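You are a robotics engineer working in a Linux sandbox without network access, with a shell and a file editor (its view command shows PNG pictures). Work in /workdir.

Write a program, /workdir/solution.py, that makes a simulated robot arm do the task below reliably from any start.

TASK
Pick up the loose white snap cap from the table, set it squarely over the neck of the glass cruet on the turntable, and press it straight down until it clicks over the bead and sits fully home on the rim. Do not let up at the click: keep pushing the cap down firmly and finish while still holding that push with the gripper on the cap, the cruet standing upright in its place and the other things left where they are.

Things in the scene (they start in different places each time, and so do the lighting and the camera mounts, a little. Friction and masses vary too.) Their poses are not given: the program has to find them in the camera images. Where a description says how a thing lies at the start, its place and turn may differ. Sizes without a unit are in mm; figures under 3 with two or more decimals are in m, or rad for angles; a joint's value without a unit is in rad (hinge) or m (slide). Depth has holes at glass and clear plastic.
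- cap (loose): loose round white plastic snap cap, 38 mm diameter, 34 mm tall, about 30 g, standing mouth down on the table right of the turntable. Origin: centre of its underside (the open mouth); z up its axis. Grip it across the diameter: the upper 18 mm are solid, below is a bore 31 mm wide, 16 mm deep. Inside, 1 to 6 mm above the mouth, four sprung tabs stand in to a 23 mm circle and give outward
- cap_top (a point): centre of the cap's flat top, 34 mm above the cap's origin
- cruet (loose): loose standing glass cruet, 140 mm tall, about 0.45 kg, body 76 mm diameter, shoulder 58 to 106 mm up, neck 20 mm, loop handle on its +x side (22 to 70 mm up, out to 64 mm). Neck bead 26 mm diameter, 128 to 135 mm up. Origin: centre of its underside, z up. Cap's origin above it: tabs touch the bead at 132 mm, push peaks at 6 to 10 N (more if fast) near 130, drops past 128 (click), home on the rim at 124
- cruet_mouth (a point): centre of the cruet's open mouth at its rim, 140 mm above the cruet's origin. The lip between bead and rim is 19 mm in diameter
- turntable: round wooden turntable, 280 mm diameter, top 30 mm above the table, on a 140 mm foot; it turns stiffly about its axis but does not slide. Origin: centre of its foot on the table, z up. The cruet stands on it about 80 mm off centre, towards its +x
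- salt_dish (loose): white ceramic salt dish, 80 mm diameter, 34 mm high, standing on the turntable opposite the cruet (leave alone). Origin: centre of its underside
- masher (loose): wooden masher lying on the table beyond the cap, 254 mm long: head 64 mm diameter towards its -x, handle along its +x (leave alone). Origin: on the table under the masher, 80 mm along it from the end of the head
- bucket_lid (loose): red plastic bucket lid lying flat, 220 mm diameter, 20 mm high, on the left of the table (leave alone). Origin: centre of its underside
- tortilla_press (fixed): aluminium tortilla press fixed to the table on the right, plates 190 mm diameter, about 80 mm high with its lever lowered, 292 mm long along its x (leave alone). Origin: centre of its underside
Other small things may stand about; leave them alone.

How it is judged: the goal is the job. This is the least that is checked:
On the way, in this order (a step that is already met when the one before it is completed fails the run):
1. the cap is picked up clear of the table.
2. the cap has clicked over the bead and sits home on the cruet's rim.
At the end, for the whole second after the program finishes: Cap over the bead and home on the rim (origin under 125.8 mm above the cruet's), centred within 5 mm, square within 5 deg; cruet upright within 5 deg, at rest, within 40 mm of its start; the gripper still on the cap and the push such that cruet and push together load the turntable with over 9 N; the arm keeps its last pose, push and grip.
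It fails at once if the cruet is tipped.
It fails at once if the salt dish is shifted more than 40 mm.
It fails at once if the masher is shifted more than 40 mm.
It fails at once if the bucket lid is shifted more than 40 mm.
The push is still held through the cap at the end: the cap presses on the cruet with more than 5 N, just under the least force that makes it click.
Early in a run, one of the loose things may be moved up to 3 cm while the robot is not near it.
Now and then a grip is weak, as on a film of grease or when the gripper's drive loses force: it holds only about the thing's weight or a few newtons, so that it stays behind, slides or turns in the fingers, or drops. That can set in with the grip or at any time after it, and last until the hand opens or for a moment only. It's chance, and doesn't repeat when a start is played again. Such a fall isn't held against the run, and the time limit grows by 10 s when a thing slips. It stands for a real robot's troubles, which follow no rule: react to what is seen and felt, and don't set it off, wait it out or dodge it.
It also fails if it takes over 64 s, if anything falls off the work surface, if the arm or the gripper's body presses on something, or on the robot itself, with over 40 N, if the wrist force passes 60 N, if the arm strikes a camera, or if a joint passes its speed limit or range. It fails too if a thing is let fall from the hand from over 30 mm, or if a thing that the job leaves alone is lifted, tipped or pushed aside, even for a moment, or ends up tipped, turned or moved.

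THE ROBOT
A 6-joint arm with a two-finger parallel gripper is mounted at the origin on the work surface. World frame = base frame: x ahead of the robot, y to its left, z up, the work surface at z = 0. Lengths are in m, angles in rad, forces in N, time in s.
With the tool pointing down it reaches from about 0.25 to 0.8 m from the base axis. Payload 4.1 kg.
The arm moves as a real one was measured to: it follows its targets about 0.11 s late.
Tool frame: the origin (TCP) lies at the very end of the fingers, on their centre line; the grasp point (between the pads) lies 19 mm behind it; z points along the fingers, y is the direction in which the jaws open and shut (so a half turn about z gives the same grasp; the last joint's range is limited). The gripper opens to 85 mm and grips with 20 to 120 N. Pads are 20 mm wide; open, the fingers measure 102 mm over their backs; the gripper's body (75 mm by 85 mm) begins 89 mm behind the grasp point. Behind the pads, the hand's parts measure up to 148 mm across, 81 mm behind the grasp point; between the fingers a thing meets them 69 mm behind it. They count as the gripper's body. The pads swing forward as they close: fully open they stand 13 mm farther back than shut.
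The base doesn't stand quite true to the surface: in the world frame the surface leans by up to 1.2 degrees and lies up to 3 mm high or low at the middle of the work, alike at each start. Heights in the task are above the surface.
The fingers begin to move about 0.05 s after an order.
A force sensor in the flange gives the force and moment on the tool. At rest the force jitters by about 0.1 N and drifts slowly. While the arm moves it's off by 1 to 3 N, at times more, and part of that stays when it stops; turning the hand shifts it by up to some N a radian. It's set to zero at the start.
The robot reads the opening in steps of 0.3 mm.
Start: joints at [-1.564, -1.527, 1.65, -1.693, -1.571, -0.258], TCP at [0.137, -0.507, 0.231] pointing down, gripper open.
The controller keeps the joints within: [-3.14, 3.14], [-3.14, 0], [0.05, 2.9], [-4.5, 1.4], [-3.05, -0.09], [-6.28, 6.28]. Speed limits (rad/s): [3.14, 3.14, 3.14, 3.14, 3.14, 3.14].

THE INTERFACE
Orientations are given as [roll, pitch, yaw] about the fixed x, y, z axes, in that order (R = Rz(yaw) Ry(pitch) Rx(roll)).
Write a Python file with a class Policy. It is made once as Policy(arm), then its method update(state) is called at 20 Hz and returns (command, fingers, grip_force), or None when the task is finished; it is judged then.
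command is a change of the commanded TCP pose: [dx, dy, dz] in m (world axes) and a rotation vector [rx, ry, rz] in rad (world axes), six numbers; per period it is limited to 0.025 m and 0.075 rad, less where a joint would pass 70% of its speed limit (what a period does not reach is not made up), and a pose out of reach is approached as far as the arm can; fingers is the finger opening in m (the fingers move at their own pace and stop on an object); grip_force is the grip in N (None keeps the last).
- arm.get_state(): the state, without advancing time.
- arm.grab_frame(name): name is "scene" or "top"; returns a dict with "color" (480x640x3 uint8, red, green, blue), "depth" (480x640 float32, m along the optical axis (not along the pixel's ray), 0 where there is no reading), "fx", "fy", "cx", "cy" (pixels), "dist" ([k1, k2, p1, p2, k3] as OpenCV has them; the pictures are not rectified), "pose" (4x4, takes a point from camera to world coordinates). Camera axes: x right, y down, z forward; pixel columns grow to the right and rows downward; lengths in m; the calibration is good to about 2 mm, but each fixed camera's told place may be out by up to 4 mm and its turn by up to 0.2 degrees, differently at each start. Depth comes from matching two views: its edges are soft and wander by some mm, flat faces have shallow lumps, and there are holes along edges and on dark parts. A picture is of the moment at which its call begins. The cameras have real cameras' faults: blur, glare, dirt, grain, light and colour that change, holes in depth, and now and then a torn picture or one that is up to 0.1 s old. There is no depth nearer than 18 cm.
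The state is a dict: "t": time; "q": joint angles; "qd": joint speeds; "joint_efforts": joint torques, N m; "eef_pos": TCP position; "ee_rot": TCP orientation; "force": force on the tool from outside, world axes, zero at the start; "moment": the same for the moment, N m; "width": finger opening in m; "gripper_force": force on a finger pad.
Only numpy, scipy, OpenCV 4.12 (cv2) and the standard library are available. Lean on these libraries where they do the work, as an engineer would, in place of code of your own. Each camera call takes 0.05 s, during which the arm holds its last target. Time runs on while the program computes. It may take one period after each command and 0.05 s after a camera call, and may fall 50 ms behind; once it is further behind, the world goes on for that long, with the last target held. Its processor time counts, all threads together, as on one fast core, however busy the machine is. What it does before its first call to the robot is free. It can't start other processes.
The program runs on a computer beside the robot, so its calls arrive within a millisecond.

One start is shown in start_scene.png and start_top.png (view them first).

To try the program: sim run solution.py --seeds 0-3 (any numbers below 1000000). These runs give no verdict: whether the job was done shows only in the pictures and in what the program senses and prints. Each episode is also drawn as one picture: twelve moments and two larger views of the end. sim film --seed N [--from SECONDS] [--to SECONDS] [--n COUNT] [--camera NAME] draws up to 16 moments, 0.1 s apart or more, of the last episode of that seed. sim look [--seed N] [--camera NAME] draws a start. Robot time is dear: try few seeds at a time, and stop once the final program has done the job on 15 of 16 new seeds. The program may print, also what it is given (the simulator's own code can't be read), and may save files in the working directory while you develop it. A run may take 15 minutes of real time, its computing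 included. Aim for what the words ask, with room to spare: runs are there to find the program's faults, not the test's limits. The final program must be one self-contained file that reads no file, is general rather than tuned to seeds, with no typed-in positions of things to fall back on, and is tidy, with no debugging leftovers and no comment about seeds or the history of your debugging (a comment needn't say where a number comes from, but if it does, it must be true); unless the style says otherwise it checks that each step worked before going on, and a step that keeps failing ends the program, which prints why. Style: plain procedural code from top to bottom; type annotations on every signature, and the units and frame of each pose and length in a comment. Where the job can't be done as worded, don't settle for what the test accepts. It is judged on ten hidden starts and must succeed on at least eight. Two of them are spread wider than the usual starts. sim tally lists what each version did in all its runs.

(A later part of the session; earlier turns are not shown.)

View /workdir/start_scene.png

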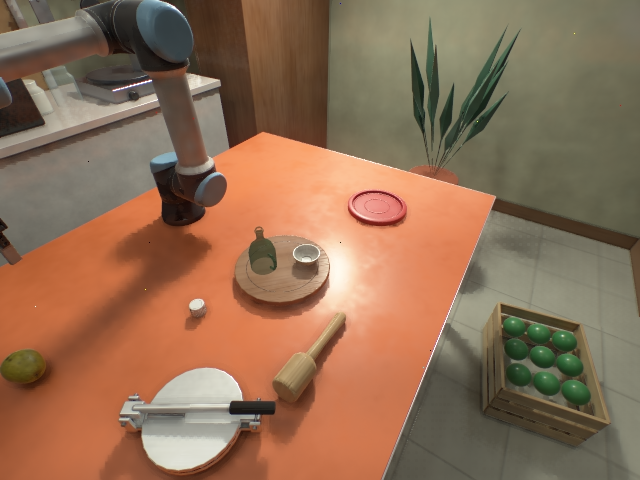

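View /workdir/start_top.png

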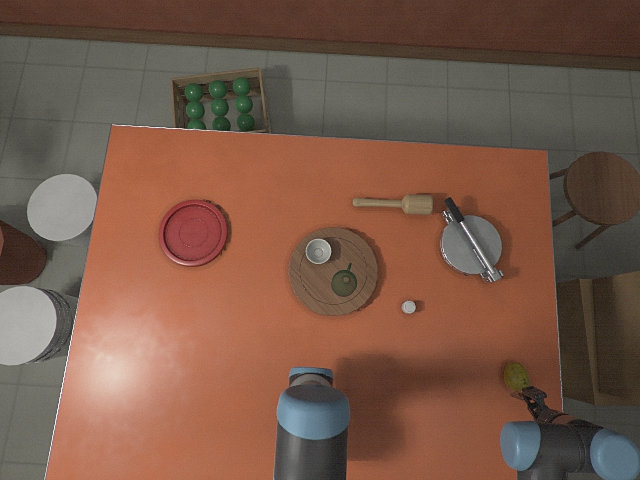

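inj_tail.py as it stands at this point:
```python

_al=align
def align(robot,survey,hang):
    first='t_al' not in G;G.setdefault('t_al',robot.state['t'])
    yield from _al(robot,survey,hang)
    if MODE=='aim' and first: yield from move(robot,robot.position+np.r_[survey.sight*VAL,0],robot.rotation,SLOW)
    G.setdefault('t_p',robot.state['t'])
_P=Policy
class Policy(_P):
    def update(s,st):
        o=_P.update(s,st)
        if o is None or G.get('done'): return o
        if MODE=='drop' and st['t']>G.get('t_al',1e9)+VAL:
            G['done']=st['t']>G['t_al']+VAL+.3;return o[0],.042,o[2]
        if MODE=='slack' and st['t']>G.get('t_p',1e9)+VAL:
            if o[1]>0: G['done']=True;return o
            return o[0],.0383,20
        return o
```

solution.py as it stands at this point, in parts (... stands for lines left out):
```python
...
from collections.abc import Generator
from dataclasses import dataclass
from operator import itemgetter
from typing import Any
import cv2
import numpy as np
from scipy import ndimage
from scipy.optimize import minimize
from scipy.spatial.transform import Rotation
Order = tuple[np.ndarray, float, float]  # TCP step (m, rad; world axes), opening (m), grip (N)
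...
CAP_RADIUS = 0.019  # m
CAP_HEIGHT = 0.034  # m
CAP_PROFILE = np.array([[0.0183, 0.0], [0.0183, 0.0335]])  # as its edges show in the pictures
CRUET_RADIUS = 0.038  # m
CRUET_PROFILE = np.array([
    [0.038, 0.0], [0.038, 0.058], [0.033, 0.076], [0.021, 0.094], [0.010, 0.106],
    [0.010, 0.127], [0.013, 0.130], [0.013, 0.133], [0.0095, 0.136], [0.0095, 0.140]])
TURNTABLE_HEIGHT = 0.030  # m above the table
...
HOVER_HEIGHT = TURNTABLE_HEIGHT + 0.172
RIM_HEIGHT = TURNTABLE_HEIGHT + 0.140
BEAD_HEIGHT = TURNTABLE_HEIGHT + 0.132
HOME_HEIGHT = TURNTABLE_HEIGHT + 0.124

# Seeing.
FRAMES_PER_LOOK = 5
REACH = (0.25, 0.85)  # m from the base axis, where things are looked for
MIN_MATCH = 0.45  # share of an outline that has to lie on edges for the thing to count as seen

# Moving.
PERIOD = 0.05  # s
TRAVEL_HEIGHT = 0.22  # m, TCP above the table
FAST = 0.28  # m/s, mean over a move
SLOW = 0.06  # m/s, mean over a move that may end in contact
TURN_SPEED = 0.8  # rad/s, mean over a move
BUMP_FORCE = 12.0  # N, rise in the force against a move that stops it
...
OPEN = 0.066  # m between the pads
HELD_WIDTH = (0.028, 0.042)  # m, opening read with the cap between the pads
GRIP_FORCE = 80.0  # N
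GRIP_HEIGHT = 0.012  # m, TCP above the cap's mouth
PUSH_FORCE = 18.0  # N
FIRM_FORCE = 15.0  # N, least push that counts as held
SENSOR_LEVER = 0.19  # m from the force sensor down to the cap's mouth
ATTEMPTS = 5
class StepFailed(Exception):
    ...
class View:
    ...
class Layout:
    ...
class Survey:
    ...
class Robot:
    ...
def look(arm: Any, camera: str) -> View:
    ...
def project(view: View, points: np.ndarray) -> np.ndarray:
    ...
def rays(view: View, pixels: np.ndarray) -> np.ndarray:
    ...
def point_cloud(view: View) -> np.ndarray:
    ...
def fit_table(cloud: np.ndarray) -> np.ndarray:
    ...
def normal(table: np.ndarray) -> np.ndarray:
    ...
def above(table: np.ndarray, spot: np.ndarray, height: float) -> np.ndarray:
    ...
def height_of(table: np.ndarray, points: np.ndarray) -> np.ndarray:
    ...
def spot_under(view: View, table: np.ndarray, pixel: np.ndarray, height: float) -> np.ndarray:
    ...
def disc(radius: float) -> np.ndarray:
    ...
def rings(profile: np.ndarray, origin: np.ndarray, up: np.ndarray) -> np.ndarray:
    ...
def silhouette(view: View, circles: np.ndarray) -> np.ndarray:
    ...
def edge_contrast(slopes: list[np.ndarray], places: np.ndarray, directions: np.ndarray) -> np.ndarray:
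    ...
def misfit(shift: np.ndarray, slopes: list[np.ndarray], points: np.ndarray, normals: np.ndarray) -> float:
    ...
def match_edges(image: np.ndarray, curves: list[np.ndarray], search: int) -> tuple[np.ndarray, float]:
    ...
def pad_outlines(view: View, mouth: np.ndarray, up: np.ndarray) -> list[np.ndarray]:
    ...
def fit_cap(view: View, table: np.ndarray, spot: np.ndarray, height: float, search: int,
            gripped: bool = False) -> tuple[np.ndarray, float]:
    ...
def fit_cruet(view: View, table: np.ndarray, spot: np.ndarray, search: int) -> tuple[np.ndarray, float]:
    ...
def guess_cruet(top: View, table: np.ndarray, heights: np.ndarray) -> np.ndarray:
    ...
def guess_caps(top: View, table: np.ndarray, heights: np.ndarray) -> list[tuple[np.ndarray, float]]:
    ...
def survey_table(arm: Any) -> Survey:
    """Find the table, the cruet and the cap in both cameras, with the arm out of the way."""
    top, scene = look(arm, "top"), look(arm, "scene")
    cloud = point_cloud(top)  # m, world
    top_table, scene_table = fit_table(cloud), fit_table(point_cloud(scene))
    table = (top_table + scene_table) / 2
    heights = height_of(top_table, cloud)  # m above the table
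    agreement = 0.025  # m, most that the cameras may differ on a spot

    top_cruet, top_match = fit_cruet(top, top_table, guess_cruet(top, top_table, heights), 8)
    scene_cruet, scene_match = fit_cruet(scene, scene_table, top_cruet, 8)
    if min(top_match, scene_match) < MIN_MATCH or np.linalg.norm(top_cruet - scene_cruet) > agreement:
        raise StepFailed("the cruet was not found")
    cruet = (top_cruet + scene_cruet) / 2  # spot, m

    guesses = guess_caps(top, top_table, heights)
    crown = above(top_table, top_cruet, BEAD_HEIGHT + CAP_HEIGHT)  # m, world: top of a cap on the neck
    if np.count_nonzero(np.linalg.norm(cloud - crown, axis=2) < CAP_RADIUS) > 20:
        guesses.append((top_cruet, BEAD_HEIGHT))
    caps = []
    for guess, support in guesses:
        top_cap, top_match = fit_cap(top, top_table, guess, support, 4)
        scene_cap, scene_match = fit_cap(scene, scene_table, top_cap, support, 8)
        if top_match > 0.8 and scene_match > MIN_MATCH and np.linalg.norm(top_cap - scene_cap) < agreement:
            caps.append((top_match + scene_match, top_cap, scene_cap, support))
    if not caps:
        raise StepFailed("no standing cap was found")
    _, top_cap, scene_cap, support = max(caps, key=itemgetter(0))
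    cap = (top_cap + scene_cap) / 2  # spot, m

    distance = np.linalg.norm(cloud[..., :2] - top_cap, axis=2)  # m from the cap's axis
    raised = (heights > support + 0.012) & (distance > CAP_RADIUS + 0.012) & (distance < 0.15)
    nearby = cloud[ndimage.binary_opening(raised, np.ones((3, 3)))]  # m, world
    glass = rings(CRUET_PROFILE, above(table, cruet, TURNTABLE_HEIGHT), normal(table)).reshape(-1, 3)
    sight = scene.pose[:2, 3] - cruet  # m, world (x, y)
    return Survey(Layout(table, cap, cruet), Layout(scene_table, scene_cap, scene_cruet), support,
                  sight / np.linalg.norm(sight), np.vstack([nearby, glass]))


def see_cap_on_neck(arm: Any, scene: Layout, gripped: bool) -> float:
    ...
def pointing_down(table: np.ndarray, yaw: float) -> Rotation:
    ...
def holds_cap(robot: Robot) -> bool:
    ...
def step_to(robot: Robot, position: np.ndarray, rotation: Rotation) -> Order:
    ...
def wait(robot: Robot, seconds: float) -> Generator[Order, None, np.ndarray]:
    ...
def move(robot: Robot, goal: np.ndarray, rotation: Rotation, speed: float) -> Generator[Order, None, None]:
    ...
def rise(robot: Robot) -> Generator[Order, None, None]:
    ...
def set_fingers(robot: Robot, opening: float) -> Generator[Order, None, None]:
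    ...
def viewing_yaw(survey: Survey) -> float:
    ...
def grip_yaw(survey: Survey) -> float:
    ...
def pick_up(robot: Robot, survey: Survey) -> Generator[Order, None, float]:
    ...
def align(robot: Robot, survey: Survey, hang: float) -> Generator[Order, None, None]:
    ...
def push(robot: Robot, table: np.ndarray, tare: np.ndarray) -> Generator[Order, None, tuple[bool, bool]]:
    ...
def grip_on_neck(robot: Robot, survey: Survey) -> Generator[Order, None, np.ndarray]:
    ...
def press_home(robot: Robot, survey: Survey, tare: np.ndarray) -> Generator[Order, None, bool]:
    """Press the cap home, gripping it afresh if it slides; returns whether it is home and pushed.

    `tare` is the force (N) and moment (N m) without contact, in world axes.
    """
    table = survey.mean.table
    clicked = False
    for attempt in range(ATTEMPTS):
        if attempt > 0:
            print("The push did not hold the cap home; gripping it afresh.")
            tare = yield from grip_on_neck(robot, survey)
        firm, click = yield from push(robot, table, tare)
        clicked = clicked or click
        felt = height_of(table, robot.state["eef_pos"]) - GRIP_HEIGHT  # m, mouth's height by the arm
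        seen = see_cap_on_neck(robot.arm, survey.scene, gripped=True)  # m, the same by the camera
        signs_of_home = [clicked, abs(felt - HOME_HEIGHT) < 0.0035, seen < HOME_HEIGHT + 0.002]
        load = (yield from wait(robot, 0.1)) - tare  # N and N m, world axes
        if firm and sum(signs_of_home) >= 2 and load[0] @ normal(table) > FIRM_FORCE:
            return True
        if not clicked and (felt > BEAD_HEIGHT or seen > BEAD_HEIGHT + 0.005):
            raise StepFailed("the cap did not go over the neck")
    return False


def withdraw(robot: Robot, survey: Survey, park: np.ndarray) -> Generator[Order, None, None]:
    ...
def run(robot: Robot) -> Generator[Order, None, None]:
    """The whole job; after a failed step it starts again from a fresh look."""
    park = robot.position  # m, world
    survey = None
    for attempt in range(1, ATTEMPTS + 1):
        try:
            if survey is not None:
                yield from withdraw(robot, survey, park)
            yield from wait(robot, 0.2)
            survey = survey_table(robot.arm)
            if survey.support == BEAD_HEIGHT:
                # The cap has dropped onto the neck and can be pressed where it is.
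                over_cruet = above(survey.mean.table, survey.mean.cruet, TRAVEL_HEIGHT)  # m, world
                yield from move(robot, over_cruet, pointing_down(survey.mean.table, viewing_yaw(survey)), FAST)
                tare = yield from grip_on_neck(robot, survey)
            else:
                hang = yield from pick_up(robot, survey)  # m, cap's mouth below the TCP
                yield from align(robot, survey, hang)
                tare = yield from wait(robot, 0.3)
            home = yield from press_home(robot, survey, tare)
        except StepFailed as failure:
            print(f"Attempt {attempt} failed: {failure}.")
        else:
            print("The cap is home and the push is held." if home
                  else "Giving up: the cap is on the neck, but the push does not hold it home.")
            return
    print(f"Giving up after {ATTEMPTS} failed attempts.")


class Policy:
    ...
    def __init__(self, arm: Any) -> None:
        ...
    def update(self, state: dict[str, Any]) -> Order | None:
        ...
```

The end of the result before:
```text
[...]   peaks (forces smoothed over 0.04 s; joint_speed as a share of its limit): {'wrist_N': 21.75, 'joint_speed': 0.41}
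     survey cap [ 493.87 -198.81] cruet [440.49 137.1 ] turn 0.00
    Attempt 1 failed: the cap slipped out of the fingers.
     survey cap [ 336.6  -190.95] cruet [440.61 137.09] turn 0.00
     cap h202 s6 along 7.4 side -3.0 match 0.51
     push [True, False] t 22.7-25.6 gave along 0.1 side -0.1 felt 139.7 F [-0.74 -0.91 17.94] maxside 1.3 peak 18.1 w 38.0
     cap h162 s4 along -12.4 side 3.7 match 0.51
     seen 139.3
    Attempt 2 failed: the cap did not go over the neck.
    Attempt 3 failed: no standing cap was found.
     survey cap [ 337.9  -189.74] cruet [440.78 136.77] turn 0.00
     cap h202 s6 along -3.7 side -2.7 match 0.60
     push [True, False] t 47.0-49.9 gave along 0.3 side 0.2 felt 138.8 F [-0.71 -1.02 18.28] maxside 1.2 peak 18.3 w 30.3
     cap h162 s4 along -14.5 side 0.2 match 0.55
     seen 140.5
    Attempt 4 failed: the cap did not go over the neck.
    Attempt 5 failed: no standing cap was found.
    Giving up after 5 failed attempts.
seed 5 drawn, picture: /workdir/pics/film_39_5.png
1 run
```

```bash
cd /workdir; sim film --seed 5 --from 7.5 --to 12.5 --n 4 --camera scene; python3 -c "
import cv2,numpy as np,glob,os
a=cv2.imread('pics/film_35_10.png')[830:950,800:940];b=cv2.imread('pics/film_39_5.png')[850:970,740:880]
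cv2.imwrite('c.png',cv2.resize(np.hstack([a,b]),None,fx=5,fy=5,interpolation=cv2.INTER_CUBIC))"
```

View /workdir/c.png

```text
picture: /workdir/pics/part_2_5.png
```

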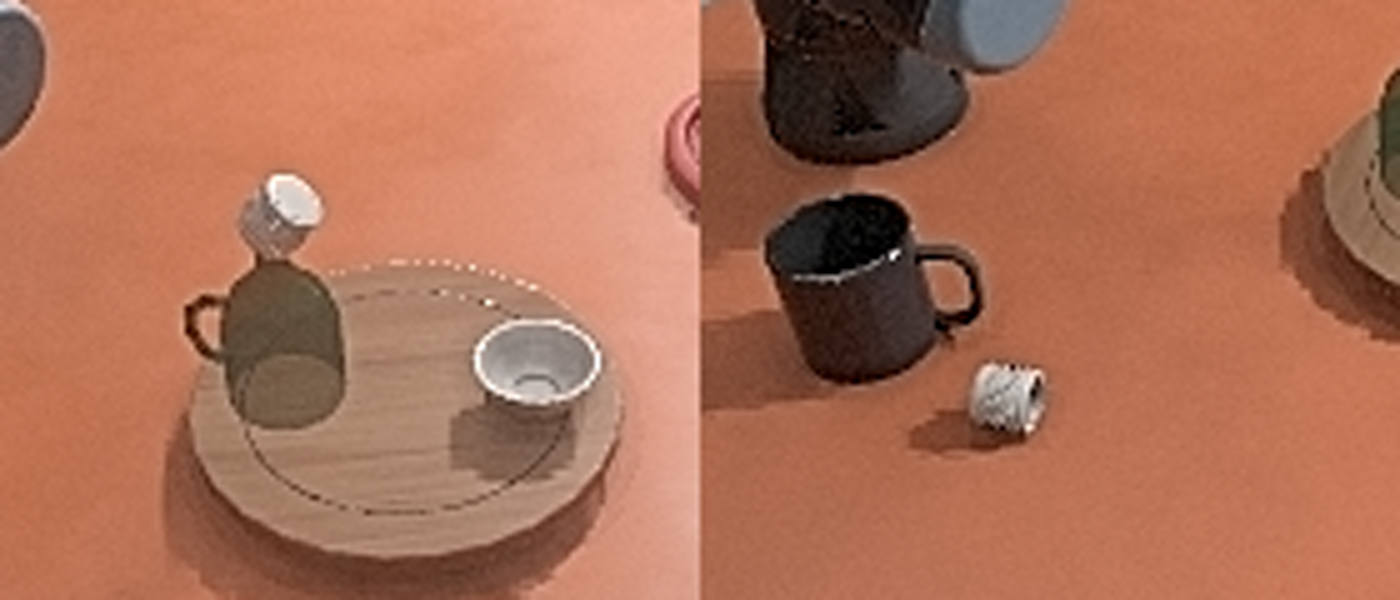

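```bash
cd /workdir; python3 - <<'E'
s=open('solution.py').read()
def rep(a,b,n=1):
    global s
    assert s.count(a)==n,a
    s=s.replace(a,b)
rep('''        if top_match > 0.8 and scene_match > MIN_MATCH and np.linalg.norm(top_cap - scene_cap) < agreement:
            caps.append((top_match + scene_match, top_cap''','''        match = (top_match + scene_match) / 2
        if match > STANDING_MATCH and np.linalg.norm(top_cap - scene_cap) < agreement:
            caps.append((match, top_cap''')
rep("to count as seen\n","to count as seen\nSTANDING_MATCH = 0.78  # the same, over both cameras, to tell a standing cap from look-alikes\n")
rep('''        load = (yield from wait(robot, 0.1)) - tare  # N and N m, world axes
        if firm and sum(signs_of_home) >= 2 and load[0] @ normal(table) > FIRM_FORCE:
''','''        force = ((yield from wait(robot, 0.1)) - tare)[0] @ normal(table)  # N
        if firm and sum(signs_of_home) >= 2 and force > FIRM_FORCE:
            print(f"The cap is home under {force:.1f} N. Click felt: {clicked}. Its mouth is "
                  f"{felt - TURNTABLE_HEIGHT:.4f} m up the cruet by the arm, "
                  f"{seen - TURNTABLE_HEIGHT:.4f} m by the camera.")
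''')
rep('''            print("The cap is home and the push is held." if home
                  else "Giving up: the cap is on the neck, but the push does not hold it home.")
''','''            if not home:
                print("Giving up: the cap is on the neck, but the push does not hold it home.")
''')
open('solution.py','w').write(s)
s=open('inj_tail.py').read()
rep("    G.setdefault('t_p'","""    if MODE=='leave' and first:
        yield from move(robot,robot.position-[0,0,.008],robot.rotation,.01);yield from set_fingers(robot,OPEN);raise StepFailed('injected')
    G.setdefault('t_p'""")
open('inj_tail.py','w').write(s)
E
. ./inj.sh; inj leave 0 1; cat solution.py; awk 'length>110' solution.py
```

```text
== leave 0
seed 1: ran (29.52 s, 1.72 s of it while the program computed)
  peaks (forces smoothed over 0.04 s; joint_speed as a share of its limit): {'wrist_N': 13.02, 'joint_speed': 0.33}
     survey cap [ 545.83 -174.4 ] cruet [574.56  20.59] turn 0.00
    Attempt 1 failed: the cap has been moved.
     survey cap [ 568.7  -184.47] cruet [574.62  20.2 ] turn 0.00
     cap h202 s6 along 3.1 side 0.4 match 0.69
    Attempt 2 failed: injected.
     cap h162 s4 along -7.7 side -3.5 match 0.98
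     cap h162 s8 along 16.7 side 1.2 match 0.80
    Attempt 3 failed: there is no room for the fingers around the cap.
     cap h162 s4 along -8.1 side -3.6 match 0.98
     cap h162 s8 along 16.9 side 1.3 match 0.79
    Attempt 4 failed: there is no room for the fingers around the cap.
     cap h162 s4 along -7.7 side -3.4 match 0.98
     cap h162 s8 along 16.7 side 1.3 match 0.79
    Attempt 5 failed: there is no room for the fingers around the cap.
    Giving up after 5 failed attempts.
seed 1 drawn, picture: /workdir/pics/film_40_1.png
1 run
"""Pick up the snap cap, press it home on the cruet and keep pushing.

Lengths are in m, angles in rad and forces in N. Points and directions are in the world (base)
frame unless a comment says otherwise. A thing's "spot" is the world (x, y) at which its axis
meets the table, and a "height" is measured from the table along the table's normal.

The cameras' told poses are out by more than the cap's clearance on the neck. The cap is therefore
aimed by differences between things seen by the same camera, and the rest is done by feel.
"""
from collections.abc import Generator
from dataclasses import dataclass
from operator import itemgetter
from typing import Any

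import cv2
import numpy as np
from scipy import ndimage
from scipy.optimize import minimize
from scipy.spatial.transform import Rotation

Order = tuple[np.ndarray, float, float]  # TCP step (m, rad; world axes), opening (m), grip (N)

# The things. A profile lists (radius, height above the thing's origin), in m.
CAP_RADIUS = 0.019  # m
CAP_HEIGHT = 0.034  # m
CAP_PROFILE = np.array([[0.0183, 0.0], [0.0183, 0.0335]])  # as its edges show in the pictures
CRUET_RADIUS = 0.038  # m
CRUET_PROFILE = np.array([
    [0.038, 0.0], [0.038, 0.058], [0.033, 0.076], [0.021, 0.094], [0.010, 0.106],
    [0.010, 0.127], [0.013, 0.130], [0.013, 0.133], [0.0095, 0.136], [0.0095, 0.140]])
TURNTABLE_HEIGHT = 0.030  # m above the table

# Heights of the cap's mouth above the table, in m, on its way down the neck.
HOVER_HEIGHT = TURNTABLE_HEIGHT + 0.172
RIM_HEIGHT = TURNTABLE_HEIGHT + 0.140
BEAD_HEIGHT = TURNTABLE_HEIGHT + 0.132
HOME_HEIGHT = TURNTABLE_HEIGHT + 0.124

# Seeing.
FRAMES_PER_LOOK = 5
REACH = (0.25, 0.85)  # m from the base axis, where things are looked for
MIN_MATCH = 0.45  # share of an outline that has to lie on edges for the thing to count as seen
STANDING_MATCH = 0.78  # the same, over both cameras, to tell a standing cap from look-alikes

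# Moving.
PERIOD = 0.05  # s
TRAVEL_HEIGHT = 0.22  # m, TCP above the table
FAST = 0.28  # m/s, mean over a move
SLOW = 0.06  # m/s, mean over a move that may end in contact
TURN_SPEED = 0.8  # rad/s, mean over a move
BUMP_FORCE = 12.0  # N, rise in the force against a move that stops it

# Gripping and pushing.
OPEN = 0.066  # m between the pads
HELD_WIDTH = (0.028, 0.042)  # m, opening read with the cap between the pads
GRIP_FORCE = 80.0  # N
GRIP_HEIGHT = 0.012  # m, TCP above the cap's mouth
PUSH_FORCE = 18.0  # N
FIRM_FORCE = 15.0  # N, least push that counts as held
SENSOR_LEVER = 0.19  # m from the force sensor down to the cap's mouth

ATTEMPTS = 5


class StepFailed(Exception):
    """A step's check did not pass; the message says why."""


@dataclass
class View:
    """What one camera sees, with grain and torn pictures filtered out."""
    color: np.ndarray
    depth: np.ndarray  # m along the optical axis, 0 in holes
    matrix: np.ndarray  # intrinsics, pixels
    dist: np.ndarray
    pose: np.ndarray  # 4x4, camera to world, m


@dataclass
class Layout:
    """Where the things are, according to one camera or to the mean of both."""
    table: np.ndarray  # (a, b, c) of z = a x + b y + c, m, world
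    cap: np.ndarray  # spot, m
    cruet: np.ndarray  # spot, m


@dataclass
class Survey:
    """The outcome of a look at the whole table."""
    mean: Layout
    scene: Layout
    support: float  # m above the table, the surface that the cap stands on
    sight: np.ndarray  # unit world (x, y) from the cruet towards the scene camera
    obstacles: np.ndarray  # m, world points on things near the cap


@dataclass
class Robot:
    """The arm, its latest state and what it has been told to do."""
    arm: Any
    state: dict[str, Any]
    position: np.ndarray  # commanded TCP, m, world
    rotation: Rotation  # commanded TCP, tool to world
    opening: float  # commanded, m


# ---------------------------------------------------------------- geometry

def look(arm: Any, camera: str) -> View:
    """Take the median of a few frames."""
    frames = [arm.grab_frame(camera) for _ in range(FRAMES_PER_LOOK)]
    color, depth = (np.median([frame[key] for frame in frames], axis=0).astype(np.float32)
                    for key in ("color", "depth"))
    last = frames[-1]
    matrix = np.array([[last["fx"], 0, last["cx"]], [0, last["fy"], last["cy"]], [0, 0, 1]])
    return View(color, depth, matrix, np.asarray(last["dist"]), np.asarray(last["pose"]))


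def project(view: View, points: np.ndarray) -> np.ndarray:
    """Pixels (column, row) of world points (m)."""
    local = (points.reshape(-1, 3) - view.pose[:3, 3]) @ view.pose[:3, :3]  # m, camera frame
    return cv2.projectPoints(local, np.zeros(3), np.zeros(3), view.matrix, view.dist)[0][:, 0]


def rays(view: View, pixels: np.ndarray) -> np.ndarray:
    """World directions through pixels (column, row), each 1 m long along the optical axis."""
    flat = cv2.undistortPoints(pixels.reshape(-1, 1, 2).astype(float), view.matrix, view.dist)[:, 0]
    return np.c_[flat, np.ones(len(flat))] @ view.pose[:3, :3].T


def point_cloud(view: View) -> np.ndarray:
    """The world point (m) of every pixel, NaN in holes."""
    rows, columns = np.indices(view.depth.shape)
    directions = rays(view, np.dstack([columns, rows])).reshape(*view.depth.shape, 3)
    return view.pose[:3, 3] + directions * np.where(view.depth > 0, view.depth, np.nan)[..., None]


def fit_table(cloud: np.ndarray) -> np.ndarray:
    """The table in a camera's point cloud: (a, b, c) of z = a x + b y + c (m, world)."""
    points = cloud[::2, ::2].reshape(-1, 3)
    radius = np.hypot(points[:, 0], points[:, 1])  # m from the base axis
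    points = points[(radius > REACH[0]) & (radius < REACH[1])]
    design = np.c_[points[:, :2], np.ones(len(points))]
    table = np.zeros(3)
    for band in (0.02, 0.01, 0.006, 0.005):  # m either side of the plane
        near = np.abs(points[:, 2] - design @ table) < band
        table = np.linalg.lstsq(design[near], points[near, 2], rcond=None)[0]
    return table


def normal(table: np.ndarray) -> np.ndarray:
    """The table's upward unit normal (world)."""
    up = np.r_[-table[:2], 1.0]
    return up / np.linalg.norm(up)


def above(table: np.ndarray, spot: np.ndarray, height: float) -> np.ndarray:
    """The world point (m) at a height (m) over a spot (m)."""
    return np.r_[spot, table @ np.r_[spot, 1.0]] + height * normal(table)


def height_of(table: np.ndarray, points: np.ndarray) -> np.ndarray:
    """Heights (m) of world points (m) above the table."""
    return (points - [0.0, 0.0, table[2]]) @ normal(table)


def spot_under(view: View, table: np.ndarray, pixel: np.ndarray, height: float) -> np.ndarray:
    """The spot (m) under the point that is seen at a pixel and lies at a known height (m)."""
    eye, ray, up = view.pose[:3, 3], rays(view, pixel)[0], normal(table)
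    return (eye + ray * (height - height_of(table, eye)) / (ray @ up) - height * up)[:2]


def disc(radius: float) -> np.ndarray:
    """A round mask; the radius is in pixels."""
    return cv2.getStructuringElement(cv2.MORPH_ELLIPSE, (2 * round(radius) + 1,) * 2)


# ---------------------------------------------------------------- finding things

def rings(profile: np.ndarray, origin: np.ndarray, up: np.ndarray) -> np.ndarray:
    """World points (m) on the circles of a round thing whose origin (m) and axis are given."""
    angles = np.linspace(0, 2 * np.pi, 48, endpoint=False)
    circle = np.c_[np.cos(angles), np.sin(angles), np.zeros_like(angles)]
    circle -= np.outer(circle @ up, up)
    return np.array([origin + height * up + radius * circle for radius, height in profile])


def silhouette(view: View, circles: np.ndarray) -> np.ndarray:
    """The closed outline, in pixels, of the solid that spans the circles (m, world)."""
    zoom = 16
    pixels = project(view, circles).reshape(len(circles), -1, 2)
    corner = pixels.min(axis=(0, 1)) - 1
    fine = np.round((pixels - corner) * zoom).astype(np.int32)
    canvas = np.zeros(fine.max(axis=(0, 1))[::-1] + zoom, np.uint8)
    for lower, upper in zip(fine, fine[1:]):
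        cv2.fillConvexPoly(canvas, cv2.convexHull(np.vstack([lower, upper])), 1)
    contour = cv2.findContours(canvas, cv2.RETR_EXTERNAL, cv2.CHAIN_APPROX_NONE)[0][0]
    return contour[::zoom * 3 // 4, 0] / zoom + corner


def edge_contrast(slopes: list[np.ndarray], places: np.ndarray, directions: np.ndarray) -> np.ndarray:
    """How fast the colour changes along `directions`, for each row of pixel `places`."""
    du, dv = (cv2.remap(slope, places.astype(np.float32), None, cv2.INTER_LANCZOS4) for slope in slopes)
    return np.linalg.norm(du * directions[:, :1] + dv * directions[:, 1:], axis=2)


def misfit(shift: np.ndarray, slopes: list[np.ndarray], points: np.ndarray, normals: np.ndarray) -> float:
    """Lowest for the shift (pixels) that lays points on edges; the root tempers strong edges."""
    return -np.sqrt(edge_contrast(slopes, points[None] + shift, normals)).mean()


def match_edges(image: np.ndarray, curves: list[np.ndarray], search: int) -> tuple[np.ndarray, float]:
    """Slide closed curves up to `search` pixels to where edges run along them.

    Returns the shift (pixels) and the share of the curves that has such an edge under it.
    """
    points = np.vstack(curves)
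    tangents = np.vstack([np.roll(curve, 1, 0) - np.roll(curve, -1, 0) for curve in curves])
    tangents /= np.linalg.norm(tangents, axis=1, keepdims=True)
    normals = tangents[:, ::-1] * [1, -1]
    smooth = cv2.GaussianBlur(image, (0, 0), 0.7)
    slopes = [cv2.Scharr(smooth, cv2.CV_32F, *order) for order in ((1, 0), (0, 1))]
    shifts = np.mgrid[-search:search + 1, -search:search + 1].reshape(2, -1).T  # pixels
    scores = np.sqrt(edge_contrast(slopes, shifts[:, None] + points, normals)).sum(axis=1)
    start = shifts[np.argmax(scores)]
    options = {"initial_simplex": start + 0.5 * np.eye(3, 2), "xatol": 0.02, "fatol": 0.01}
    shift = minimize(misfit, start, (slopes, points, normals), "Nelder-Mead", options=options).x
    across, along = (edge_contrast(slopes, points[None] + shift, way) for way in (normals, tangents))
    return shift, float(np.mean(across > 2 * along))


def pad_outlines(view: View, mouth: np.ndarray, up: np.ndarray) -> list[np.ndarray]:
    """Pixels on the long edges of both pads, seen edge on, holding a cap at `mouth` (m, world)."""
    across = np.cross(up, view.pose[:3, 3] - mouth)
    across /= np.linalg.norm(across)
    axis = mouth + np.outer(np.linspace(0.020, 0.054, 16), up)  # m, world
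    inner, outer = 0.0165 * across, 0.023 * across  # m from the cap's axis, world axes
    return [project(view, np.vstack([axis + side * inner, axis[::-1] + side * outer])) for side in (-1, 1)]


def fit_cap(view: View, table: np.ndarray, spot: np.ndarray, height: float, search: int,
            gripped: bool = False) -> tuple[np.ndarray, float]:
    """Refine the spot (m) of an upright cap with its mouth at a height (m); also rate the match."""
    mouth = above(table, spot, height)  # m, world
    circles = rings(CAP_PROFILE, mouth, normal(table))
    curves = [silhouette(view, circles), project(view, circles[-1])]
    if gripped:
        curves += pad_outlines(view, mouth, normal(table))
    shift, match = match_edges(view.color, curves, search)
    middle = height + CAP_HEIGHT / 2  # m above the table
    return spot_under(view, table, project(view, above(table, spot, middle)) + shift, middle), match


def fit_cruet(view: View, table: np.ndarray, spot: np.ndarray, search: int) -> tuple[np.ndarray, float]:
    """Refine the cruet's spot (m) from its tint and the hole it leaves in depth; also rate the match."""
    image = np.dstack([view.color, np.float32(80) * (view.depth == 0)])
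    middle = TURNTABLE_HEIGHT + CRUET_PROFILE[1, 1]  # m above the table
    for span in (search, 1):  # pixels
        circles = rings(CRUET_PROFILE, above(table, spot, TURNTABLE_HEIGHT), normal(table))
        shift, match = match_edges(image, [silhouette(view, circles)], span)
        spot = spot_under(view, table, project(view, above(table, spot, middle)) + shift, middle)
    return spot, match


def guess_cruet(top: View, table: np.ndarray, heights: np.ndarray) -> np.ndarray:
    """The spot (m) of the cruet-sized hole in the pixels' heights (m) that has turntable around it."""
    radius = CRUET_RADIUS * top.matrix[0, 0] / top.pose[2, 3]  # pixels
    turntable = np.abs(heights - TURNTABLE_HEIGHT) < 0.008
    hole = cv2.filter2D((top.depth == 0).astype(np.float32), -1, disc(radius))
    around = cv2.filter2D(turntable.astype(np.float32), -1, disc(1.6 * radius))
    pixel = np.array(cv2.minMaxLoc(hole ** 3 * around)[3])
    return spot_under(top, table, pixel, TURNTABLE_HEIGHT + CRUET_PROFILE[1, 1] / 2)


def guess_caps(top: View, table: np.ndarray, heights: np.ndarray) -> list[tuple[np.ndarray, float]]:
    """Pale cap-sized bumps in the pixels' heights (m): each one's spot and its foot's height (m)."""
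    radius = CAP_RADIUS * top.matrix[0, 0] / top.pose[2, 3]  # pixels
    nearest = ndimage.distance_transform_edt(top.depth == 0, return_distances=False, return_indices=True)
    heights = cv2.medianBlur(heights[tuple(nearest)].astype(np.float32), 3)
    ground = cv2.morphologyEx(heights, cv2.MORPH_OPEN, disc(1.6 * radius))
    pale = cv2.cvtColor(top.color, cv2.COLOR_RGB2HSV)[..., 1] < 0.3
    bumps = ((heights - ground > CAP_HEIGHT / 2) & pale).astype(np.uint8)
    count, labels, stats, centres = cv2.connectedComponentsWithStats(
        cv2.morphologyEx(bumps, cv2.MORPH_OPEN, disc(radius / 2)))
    guesses = []
    for label in range(1, count):
        crown = np.percentile(heights[labels == label], 75)  # m above the table
        spot = spot_under(top, table, centres[label], crown)
        size = stats[label, cv2.CC_STAT_AREA] / (np.pi * radius ** 2)
        for support in (0.0, TURNTABLE_HEIGHT):
            if (0.4 < size < 1.8 and abs(crown - support - CAP_HEIGHT) < 0.009
< truncated lines 312-348 >
...inalg.norm(cloud[..., :2] - top_cap, axis=2)  # m from the cap's axis
    raised = (heights > support + 0.012) & (distance > CAP_RADIUS + 0.012) & (distance < 0.15)
    nearby = cloud[ndimage.binary_opening(raised, np.ones((3, 3)))]  # m, world
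    glass = rings(CRUET_PROFILE, above(table, cruet, TURNTABLE_HEIGHT), normal(table)).reshape(-1, 3)
    sight = scene.pose[:2, 3] - cruet  # m, world (x, y)
    return Survey(Layout(table, cap, cruet), Layout(scene_table, scene_cap, scene_cruet), support,
                  sight / np.linalg.norm(sight), np.vstack([nearby, glass]))


def see_cap_on_neck(arm: Any, scene: Layout, gripped: bool) -> float:
    """Height (m) of the cap's mouth, given that the cap is on the cruet's axis; NaN if not seen."""
    view = look(arm, "scene")
    spot, match = fit_cap(view, scene.table, scene.cruet, BEAD_HEIGHT, 4, gripped)
    if match < MIN_MATCH:
        return np.nan
    eye = view.pose[:3, 3]  # m, world
    seen, on_axis = (above(scene.table, place, BEAD_HEIGHT + CAP_HEIGHT / 2) - eye  # m from the camera
                     for place in (spot, scene.cruet))
    return BEAD_HEIGHT + seen[2] * np.linalg.norm(on_axis[:2]) / np.linalg.norm(seen[:2]) - on_axis[2]


# ---------------------------------------------------------------- moving

def pointing_down(table: np.ndarray, yaw: float) -> Rotation:
    """Tool to world rotation that is square to the table, its x axis at a world yaw (rad)."""
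    lean = Rotation.align_vectors(normal(table), [0.0, 0.0, 1.0])[0]
    return lean * Rotation.from_euler("xyz", [np.pi, 0.0, yaw])


def holds_cap(robot: Robot) -> bool:
    """Whether the fingers are shut on something as wide as the cap."""
    return robot.opening == 0.0 and HELD_WIDTH[0] < robot.state["width"] < HELD_WIDTH[1]


def step_to(robot: Robot, position: np.ndarray, rotation: Rotation) -> Order:
    """The order that takes the commanded TCP to a nearby pose (m, world) in one period."""
    change = np.r_[position - robot.position, (rotation * robot.rotation.inv()).as_rotvec()]
    robot.position, robot.rotation = position, rotation
    return change, robot.opening, GRIP_FORCE


def wait(robot: Robot, seconds: float) -> Generator[Order, None, np.ndarray]:
    """Hold still; returns the mean force (N) and moment (N m) meanwhile, in world axes."""
    readings = []
    for _ in range(round(seconds / PERIOD)):
        yield step_to(robot, robot.position, robot.rotation)
        readings.append([robot.state["force"], robot.state["moment"]])
    return np.mean(readings, axis=0)


def move(robot: Robot, goal: np.ndarray, rotation: Rotation, speed: float) -> Generator[Order, None, None]:
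    """Take the TCP in a straight line to a pose (m, world); stop on a bump or a lost cap."""
    start, start_rotation, start_force = robot.position, robot.rotation, robot.state["force"]
    carrying = holds_cap(robot)
    path = goal - start  # m, world
    length = max(np.linalg.norm(path), 1e-6)  # m
    turn = (rotation * start_rotation.inv()).as_rotvec()  # rad, world axes
    seconds = max(length / speed, np.linalg.norm(turn) / TURN_SPEED, 2 * np.sqrt(length))
    for phase in np.linspace(0, np.pi, int(seconds / PERIOD) + 2)[1:]:
        share = (1 - np.cos(phase)) / 2
        yield step_to(robot, start + share * path, Rotation.from_rotvec(share * turn) * start_rotation)
        if (min(start_force @ path, 0.0) - robot.state["force"] @ path) / length > BUMP_FORCE:
            raise StepFailed("the hand met something on its way")
        if carrying and not holds_cap(robot):
            raise StepFailed("the cap slipped out of the fingers")
    yield from wait(robot, 0.3)
    if np.linalg.norm(robot.state["eef_pos"] - goal) > 0.003:
        robot.position = robot.state["eef_pos"]
        robot.rotation = Rotation.from_euler("xyz", robot.state["ee_rot"])
        raise StepFailed("the arm did not reach its target")


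def rise(robot: Robot) -> Generator[Order, None, None]:
    """Go straight up to where the hand clears everything."""
    goal = np.r_[robot.position[:2], max(robot.position[2], TRAVEL_HEIGHT)]  # m, world
    yield from move(robot, goal, robot.rotation, FAST)


def set_fingers(robot: Robot, opening: float) -> Generator[Order, None, None]:
    """Order an opening (m) and give the fingers time to get there or stop on the cap."""
    robot.opening = opening
    yield from wait(robot, 0.55)


# ---------------------------------------------------------------- the steps of the job

def viewing_yaw(survey: Survey) -> float:
    """The world yaw (rad) at which the scene camera looks between the fingers over the cruet."""
    return np.arctan2(survey.sight[1], survey.sight[0])


def grip_yaw(survey: Survey) -> float:
    """The world yaw (rad) nearest the viewing yaw at which the open hand has room around the cap."""
    tcp = above(survey.mean.table, survey.mean.cap, survey.support + GRIP_HEIGHT)  # m, world
    yaws = viewing_yaw(survey) + np.radians(sorted(range(-90, 91, 10), key=abs))
    rooms = []  # m between the hand and the nearest obstacle, counted up to what is ample
    for yaw in yaws:
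        local = pointing_down(survey.mean.table, yaw).inv().apply(survey.obstacles - tcp)  # m, tool frame
        half_size = np.where(local[:, 2:] > -0.045, [0.014, OPEN / 2 + 0.009], [0.038, 0.074])  # m, tool x, y
        rooms.append(min((np.abs(local[:, :2]) - half_size).max(axis=1).min(), 0.015))
    if max(rooms) < 0.003:
        raise StepFailed("there is no room for the fingers around the cap")
    return yaws[np.argmax(rooms)]


def pick_up(robot: Robot, survey: Survey) -> Generator[Order, None, float]:
    """Grip the cap, once it is seen to be still in its place, and lift it.

    Returns how far (m) the cap's mouth hangs below the TCP.
    """
    table, cap, scene = survey.mean.table, survey.mean.cap, survey.scene
    rotation = pointing_down(table, grip_yaw(survey))
    yield from move(robot, above(table, cap, TRAVEL_HEIGHT), rotation, FAST)
    yield from move(robot, above(table, cap, survey.support + CAP_HEIGHT + 0.015), rotation, FAST)
    spot, _ = fit_cap(look(robot.arm, "scene"), scene.table, scene.cap, survey.support, 16)
    if np.linalg.norm(spot - scene.cap) > 0.0025:
        raise StepFailed("the cap has been moved")
    yield from move(robot, above(table, cap, survey.support + GRIP_HEIGHT), rotation, SLOW)
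    yield from set_fingers(robot, 0.0)
    if not holds_cap(robot):
        raise StepFailed("the fingers did not close on the cap")
    hang = height_of(table, robot.state["eef_pos"]) - survey.support  # m
    yield from rise(robot)
    if not holds_cap(robot):
        raise StepFailed("the cap slipped out as it was lifted")
    return hang


def align(robot: Robot, survey: Survey, hang: float) -> Generator[Order, None, None]:
    """Carry the cap, its mouth `hang` (m) below the TCP, to the cruet and centre it over the rim."""
    table, scene, sight = survey.mean.table, survey.scene, survey.sight
    rotation = pointing_down(table, viewing_yaw(survey))
    turn = (rotation * robot.rotation.inv()).magnitude()  # rad since the grip
    yield from move(robot, above(table, survey.mean.cruet, HOVER_HEIGHT + hang), rotation, FAST)

    view = look(robot.arm, "scene")
    cap, cap_match = fit_cap(view, scene.table, scene.cruet, HOVER_HEIGHT, 6, gripped=True)
    cruet, cruet_match = fit_cruet(view, scene.table, scene.cruet, 16)
    miss = cap - scene.cruet  # m, world (x, y), from where the cap was sent
    if cruet_match < MIN_MATCH:
        raise StepFailed("the cruet is not under the hand")
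    if cap_match < MIN_MATCH or abs(miss @ sight) > 0.0075 + 0.003 * np.sin(turn):
        raise StepFailed("the cap has shifted in the fingers")
    # Along the line of sight the survey is trusted more than this look, unless the hand has turned since.
    miss -= 0.6 * np.cos(turn) * (miss @ sight) * sight
    correction = np.r_[cruet - scene.cruet - miss, 0.0]  # m, world
    scene.cruet = cruet
    yield from move(robot, robot.position + correction, rotation, SLOW)
    drop = HOVER_HEIGHT - RIM_HEIGHT - 0.006  # m
    yield from move(robot, robot.position - drop * normal(table), rotation, SLOW / 2)


def push(robot: Robot, table: np.ndarray, tare: np.ndarray) -> Generator[Order, None, tuple[bool, bool]]:
    """Push the cap down, giving way sideways, until the full push has held or the cap slides.

    `tare` is the force (N) and moment (N m) without contact, in world axes.
    Returns whether the push holds and whether the click was felt.
    """
    up = normal(table)
    deadline = robot.state["t"] + 10.0  # s
    peak, clicked, held = 0.0, False, 0.0  # N, -, s
    while robot.state["t"] < deadline and holds_cap(robot):
        force = (robot.state["force"] - tare[0]) @ up  # N
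        moment = robot.state["moment"] - tare[1]  # N m, world axes
        peak = max(peak, force)
        clicked = clicked or (peak > 4.0 and force < peak - 4.0)
        held = held + PERIOD if force > FIRM_FORCE else 0.0
        if held > 1.0:
            return True, clicked
        if height_of(table, robot.state["eef_pos"]) - GRIP_HEIGHT < HOME_HEIGHT - 0.007:
            break
        # The moment gives the side load with less noise than the force does.
        side = np.array([-moment[1], moment[0], 0.0]) / SENSOR_LEVER  # N, world axes
        load = max(np.linalg.norm(side), 1e-6)  # N
        give = np.clip(0.002 * (load - 0.25), 0.0, 0.003) * side / load  # m/s, world
        sink = np.clip(0.0004 * (PUSH_FORCE - force), -0.005, 0.005) / max(load, 1.0)  # m/s
        yield step_to(robot, robot.position + (give - sink * up) * PERIOD, robot.rotation)
    return False, clicked


def grip_on_neck(robot: Robot, survey: Survey) -> Generator[Order, None, np.ndarray]:
    """Take a fresh grip on a cap that sits on the neck, under or between the fingers.

    Returns the force (N) and moment (N m) without contact, in world axes.
    """
    table = survey.mean.table
    yield from set_fingers(robot, OPEN)
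    seen = see_cap_on_neck(robot.arm, survey.scene, gripped=False)  # m above the table
    if np.isnan(seen):
        raise StepFailed("the cap is not on the neck")
    climb = seen + GRIP_HEIGHT - height_of(table, robot.position)  # m
    yield from move(robot, robot.position + climb * normal(table), robot.rotation, SLOW)
    tare = yield from wait(robot, 0.3)
    yield from set_fingers(robot, 0.0)
    if not holds_cap(robot):
        raise StepFailed("the fingers did not close on the cap on the neck")
    return tare


def press_home(robot: Robot, survey: Survey, tare: np.ndarray) -> Generator[Order, None, bool]:
    """Press the cap home, gripping it afresh if it slides; returns whether it is home and pushed.

    `tare` is the force (N) and moment (N m) without contact, in world axes.
    """
    table = survey.mean.table
    clicked = False
    for attempt in range(ATTEMPTS):
        if attempt > 0:
            print("The push did not hold the cap home; gripping it afresh.")
            tare = yield from grip_on_neck(robot, survey)
        firm, click = yield from push(robot, table, tare)
        clicked = clicked or click
        felt = height_of(table, robot.state["eef_pos"]) - GRIP_HEIGHT  # m, mouth's height by the arm
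        seen = see_cap_on_neck(robot.arm, survey.scene, gripped=True)  # m, the same by the camera
        signs_of_home = [clicked, abs(felt - HOME_HEIGHT) < 0.0035, seen < HOME_HEIGHT + 0.002]
        force = ((yield from wait(robot, 0.1)) - tare)[0] @ normal(table)  # N
        if firm and sum(signs_of_home) >= 2 and force > FIRM_FORCE:
            print(f"The cap is home under {force:.1f} N. Click felt: {clicked}. Its mouth is "
                  f"{felt - TURNTABLE_HEIGHT:.4f} m up the cruet by the arm, "
                  f"{seen - TURNTABLE_HEIGHT:.4f} m by the camera.")
            return True
        if not clicked and (felt > BEAD_HEIGHT or seen > BEAD_HEIGHT + 0.005):
            raise StepFailed("the cap did not go over the neck")
    return False


def withdraw(robot: Robot, survey: Survey, park: np.ndarray) -> Generator[Order, None, None]:
    """Set the cap back if it is in the hand, and take the TCP out of view to `park` (m, world)."""
    table, cap = survey.mean.table, survey.mean.cap
    if holds_cap(robot):
        yield from rise(robot)
        yield from move(robot, above(table, cap, TRAVEL_HEIGHT), pointing_down(table, grip_yaw(survey)), FAST)
        yield from move(robot, above(table, cap, survey.support + CAP_HEIGHT + 0.005), robot.rotation, FAST)
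        tare = yield from wait(robot, 0.1)
        while (robot.state["force"][2] - tare[0, 2] < 3.0
               and height_of(table, robot.position) > survey.support + GRIP_HEIGHT):
            yield step_to(robot, robot.position - 0.015 * PERIOD * normal(table), robot.rotation)
    if robot.opening != OPEN:
        yield from set_fingers(robot, OPEN)
    yield from rise(robot)
    yield from move(robot, park, robot.rotation, FAST)


def run(robot: Robot) -> Generator[Order, None, None]:
    """The whole job; after a failed step it starts again from a fresh look."""
    park = robot.position  # m, world
    survey = None
    for attempt in range(1, ATTEMPTS + 1):
        try:
            if survey is not None:
                yield from withdraw(robot, survey, park)
            yield from wait(robot, 0.2)
            survey = survey_table(robot.arm)
            if survey.support == BEAD_HEIGHT:
                # The cap has dropped onto the neck and can be pressed where it is.
                over_cruet = above(survey.mean.table, survey.mean.cruet, TRAVEL_HEIGHT)  # m, world
                yield from move(robot, over_cruet, pointing_down(survey.mean.table, viewing_yaw(survey)), FAST)
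                tare = yield from grip_on_neck(robot, survey)
            else:
                hang = yield from pick_up(robot, survey)  # m, cap's mouth below the TCP
                yield from align(robot, survey, hang)
                tare = yield from wait(robot, 0.3)
            home = yield from press_home(robot, survey, tare)
        except StepFailed as failure:
            print(f"Attempt {attempt} failed: {failure}.")
        else:
            if not home:
                print("Giving up: the cap is on the neck, but the push does not hold it home.")
            return
    print(f"Giving up after {ATTEMPTS} failed attempts.")


class Policy:
    """Hands the states to `run` and its orders to the robot."""

    def __init__(self, arm: Any) -> None:
        state = arm.get_state()
        self.robot = Robot(arm, state, np.array(state["eef_pos"]),
                           Rotation.from_euler("xyz", state["ee_rot"]), OPEN)
        self.orders = run(self.robot)

    def update(self, state: dict[str, Any]) -> Order | None:
        self.robot.state = state
        return next(self.orders, None)
                yield from move(robot, over_cruet, pointing_down(survey.mean.table, viewing_yaw(survey)), FAST)
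```

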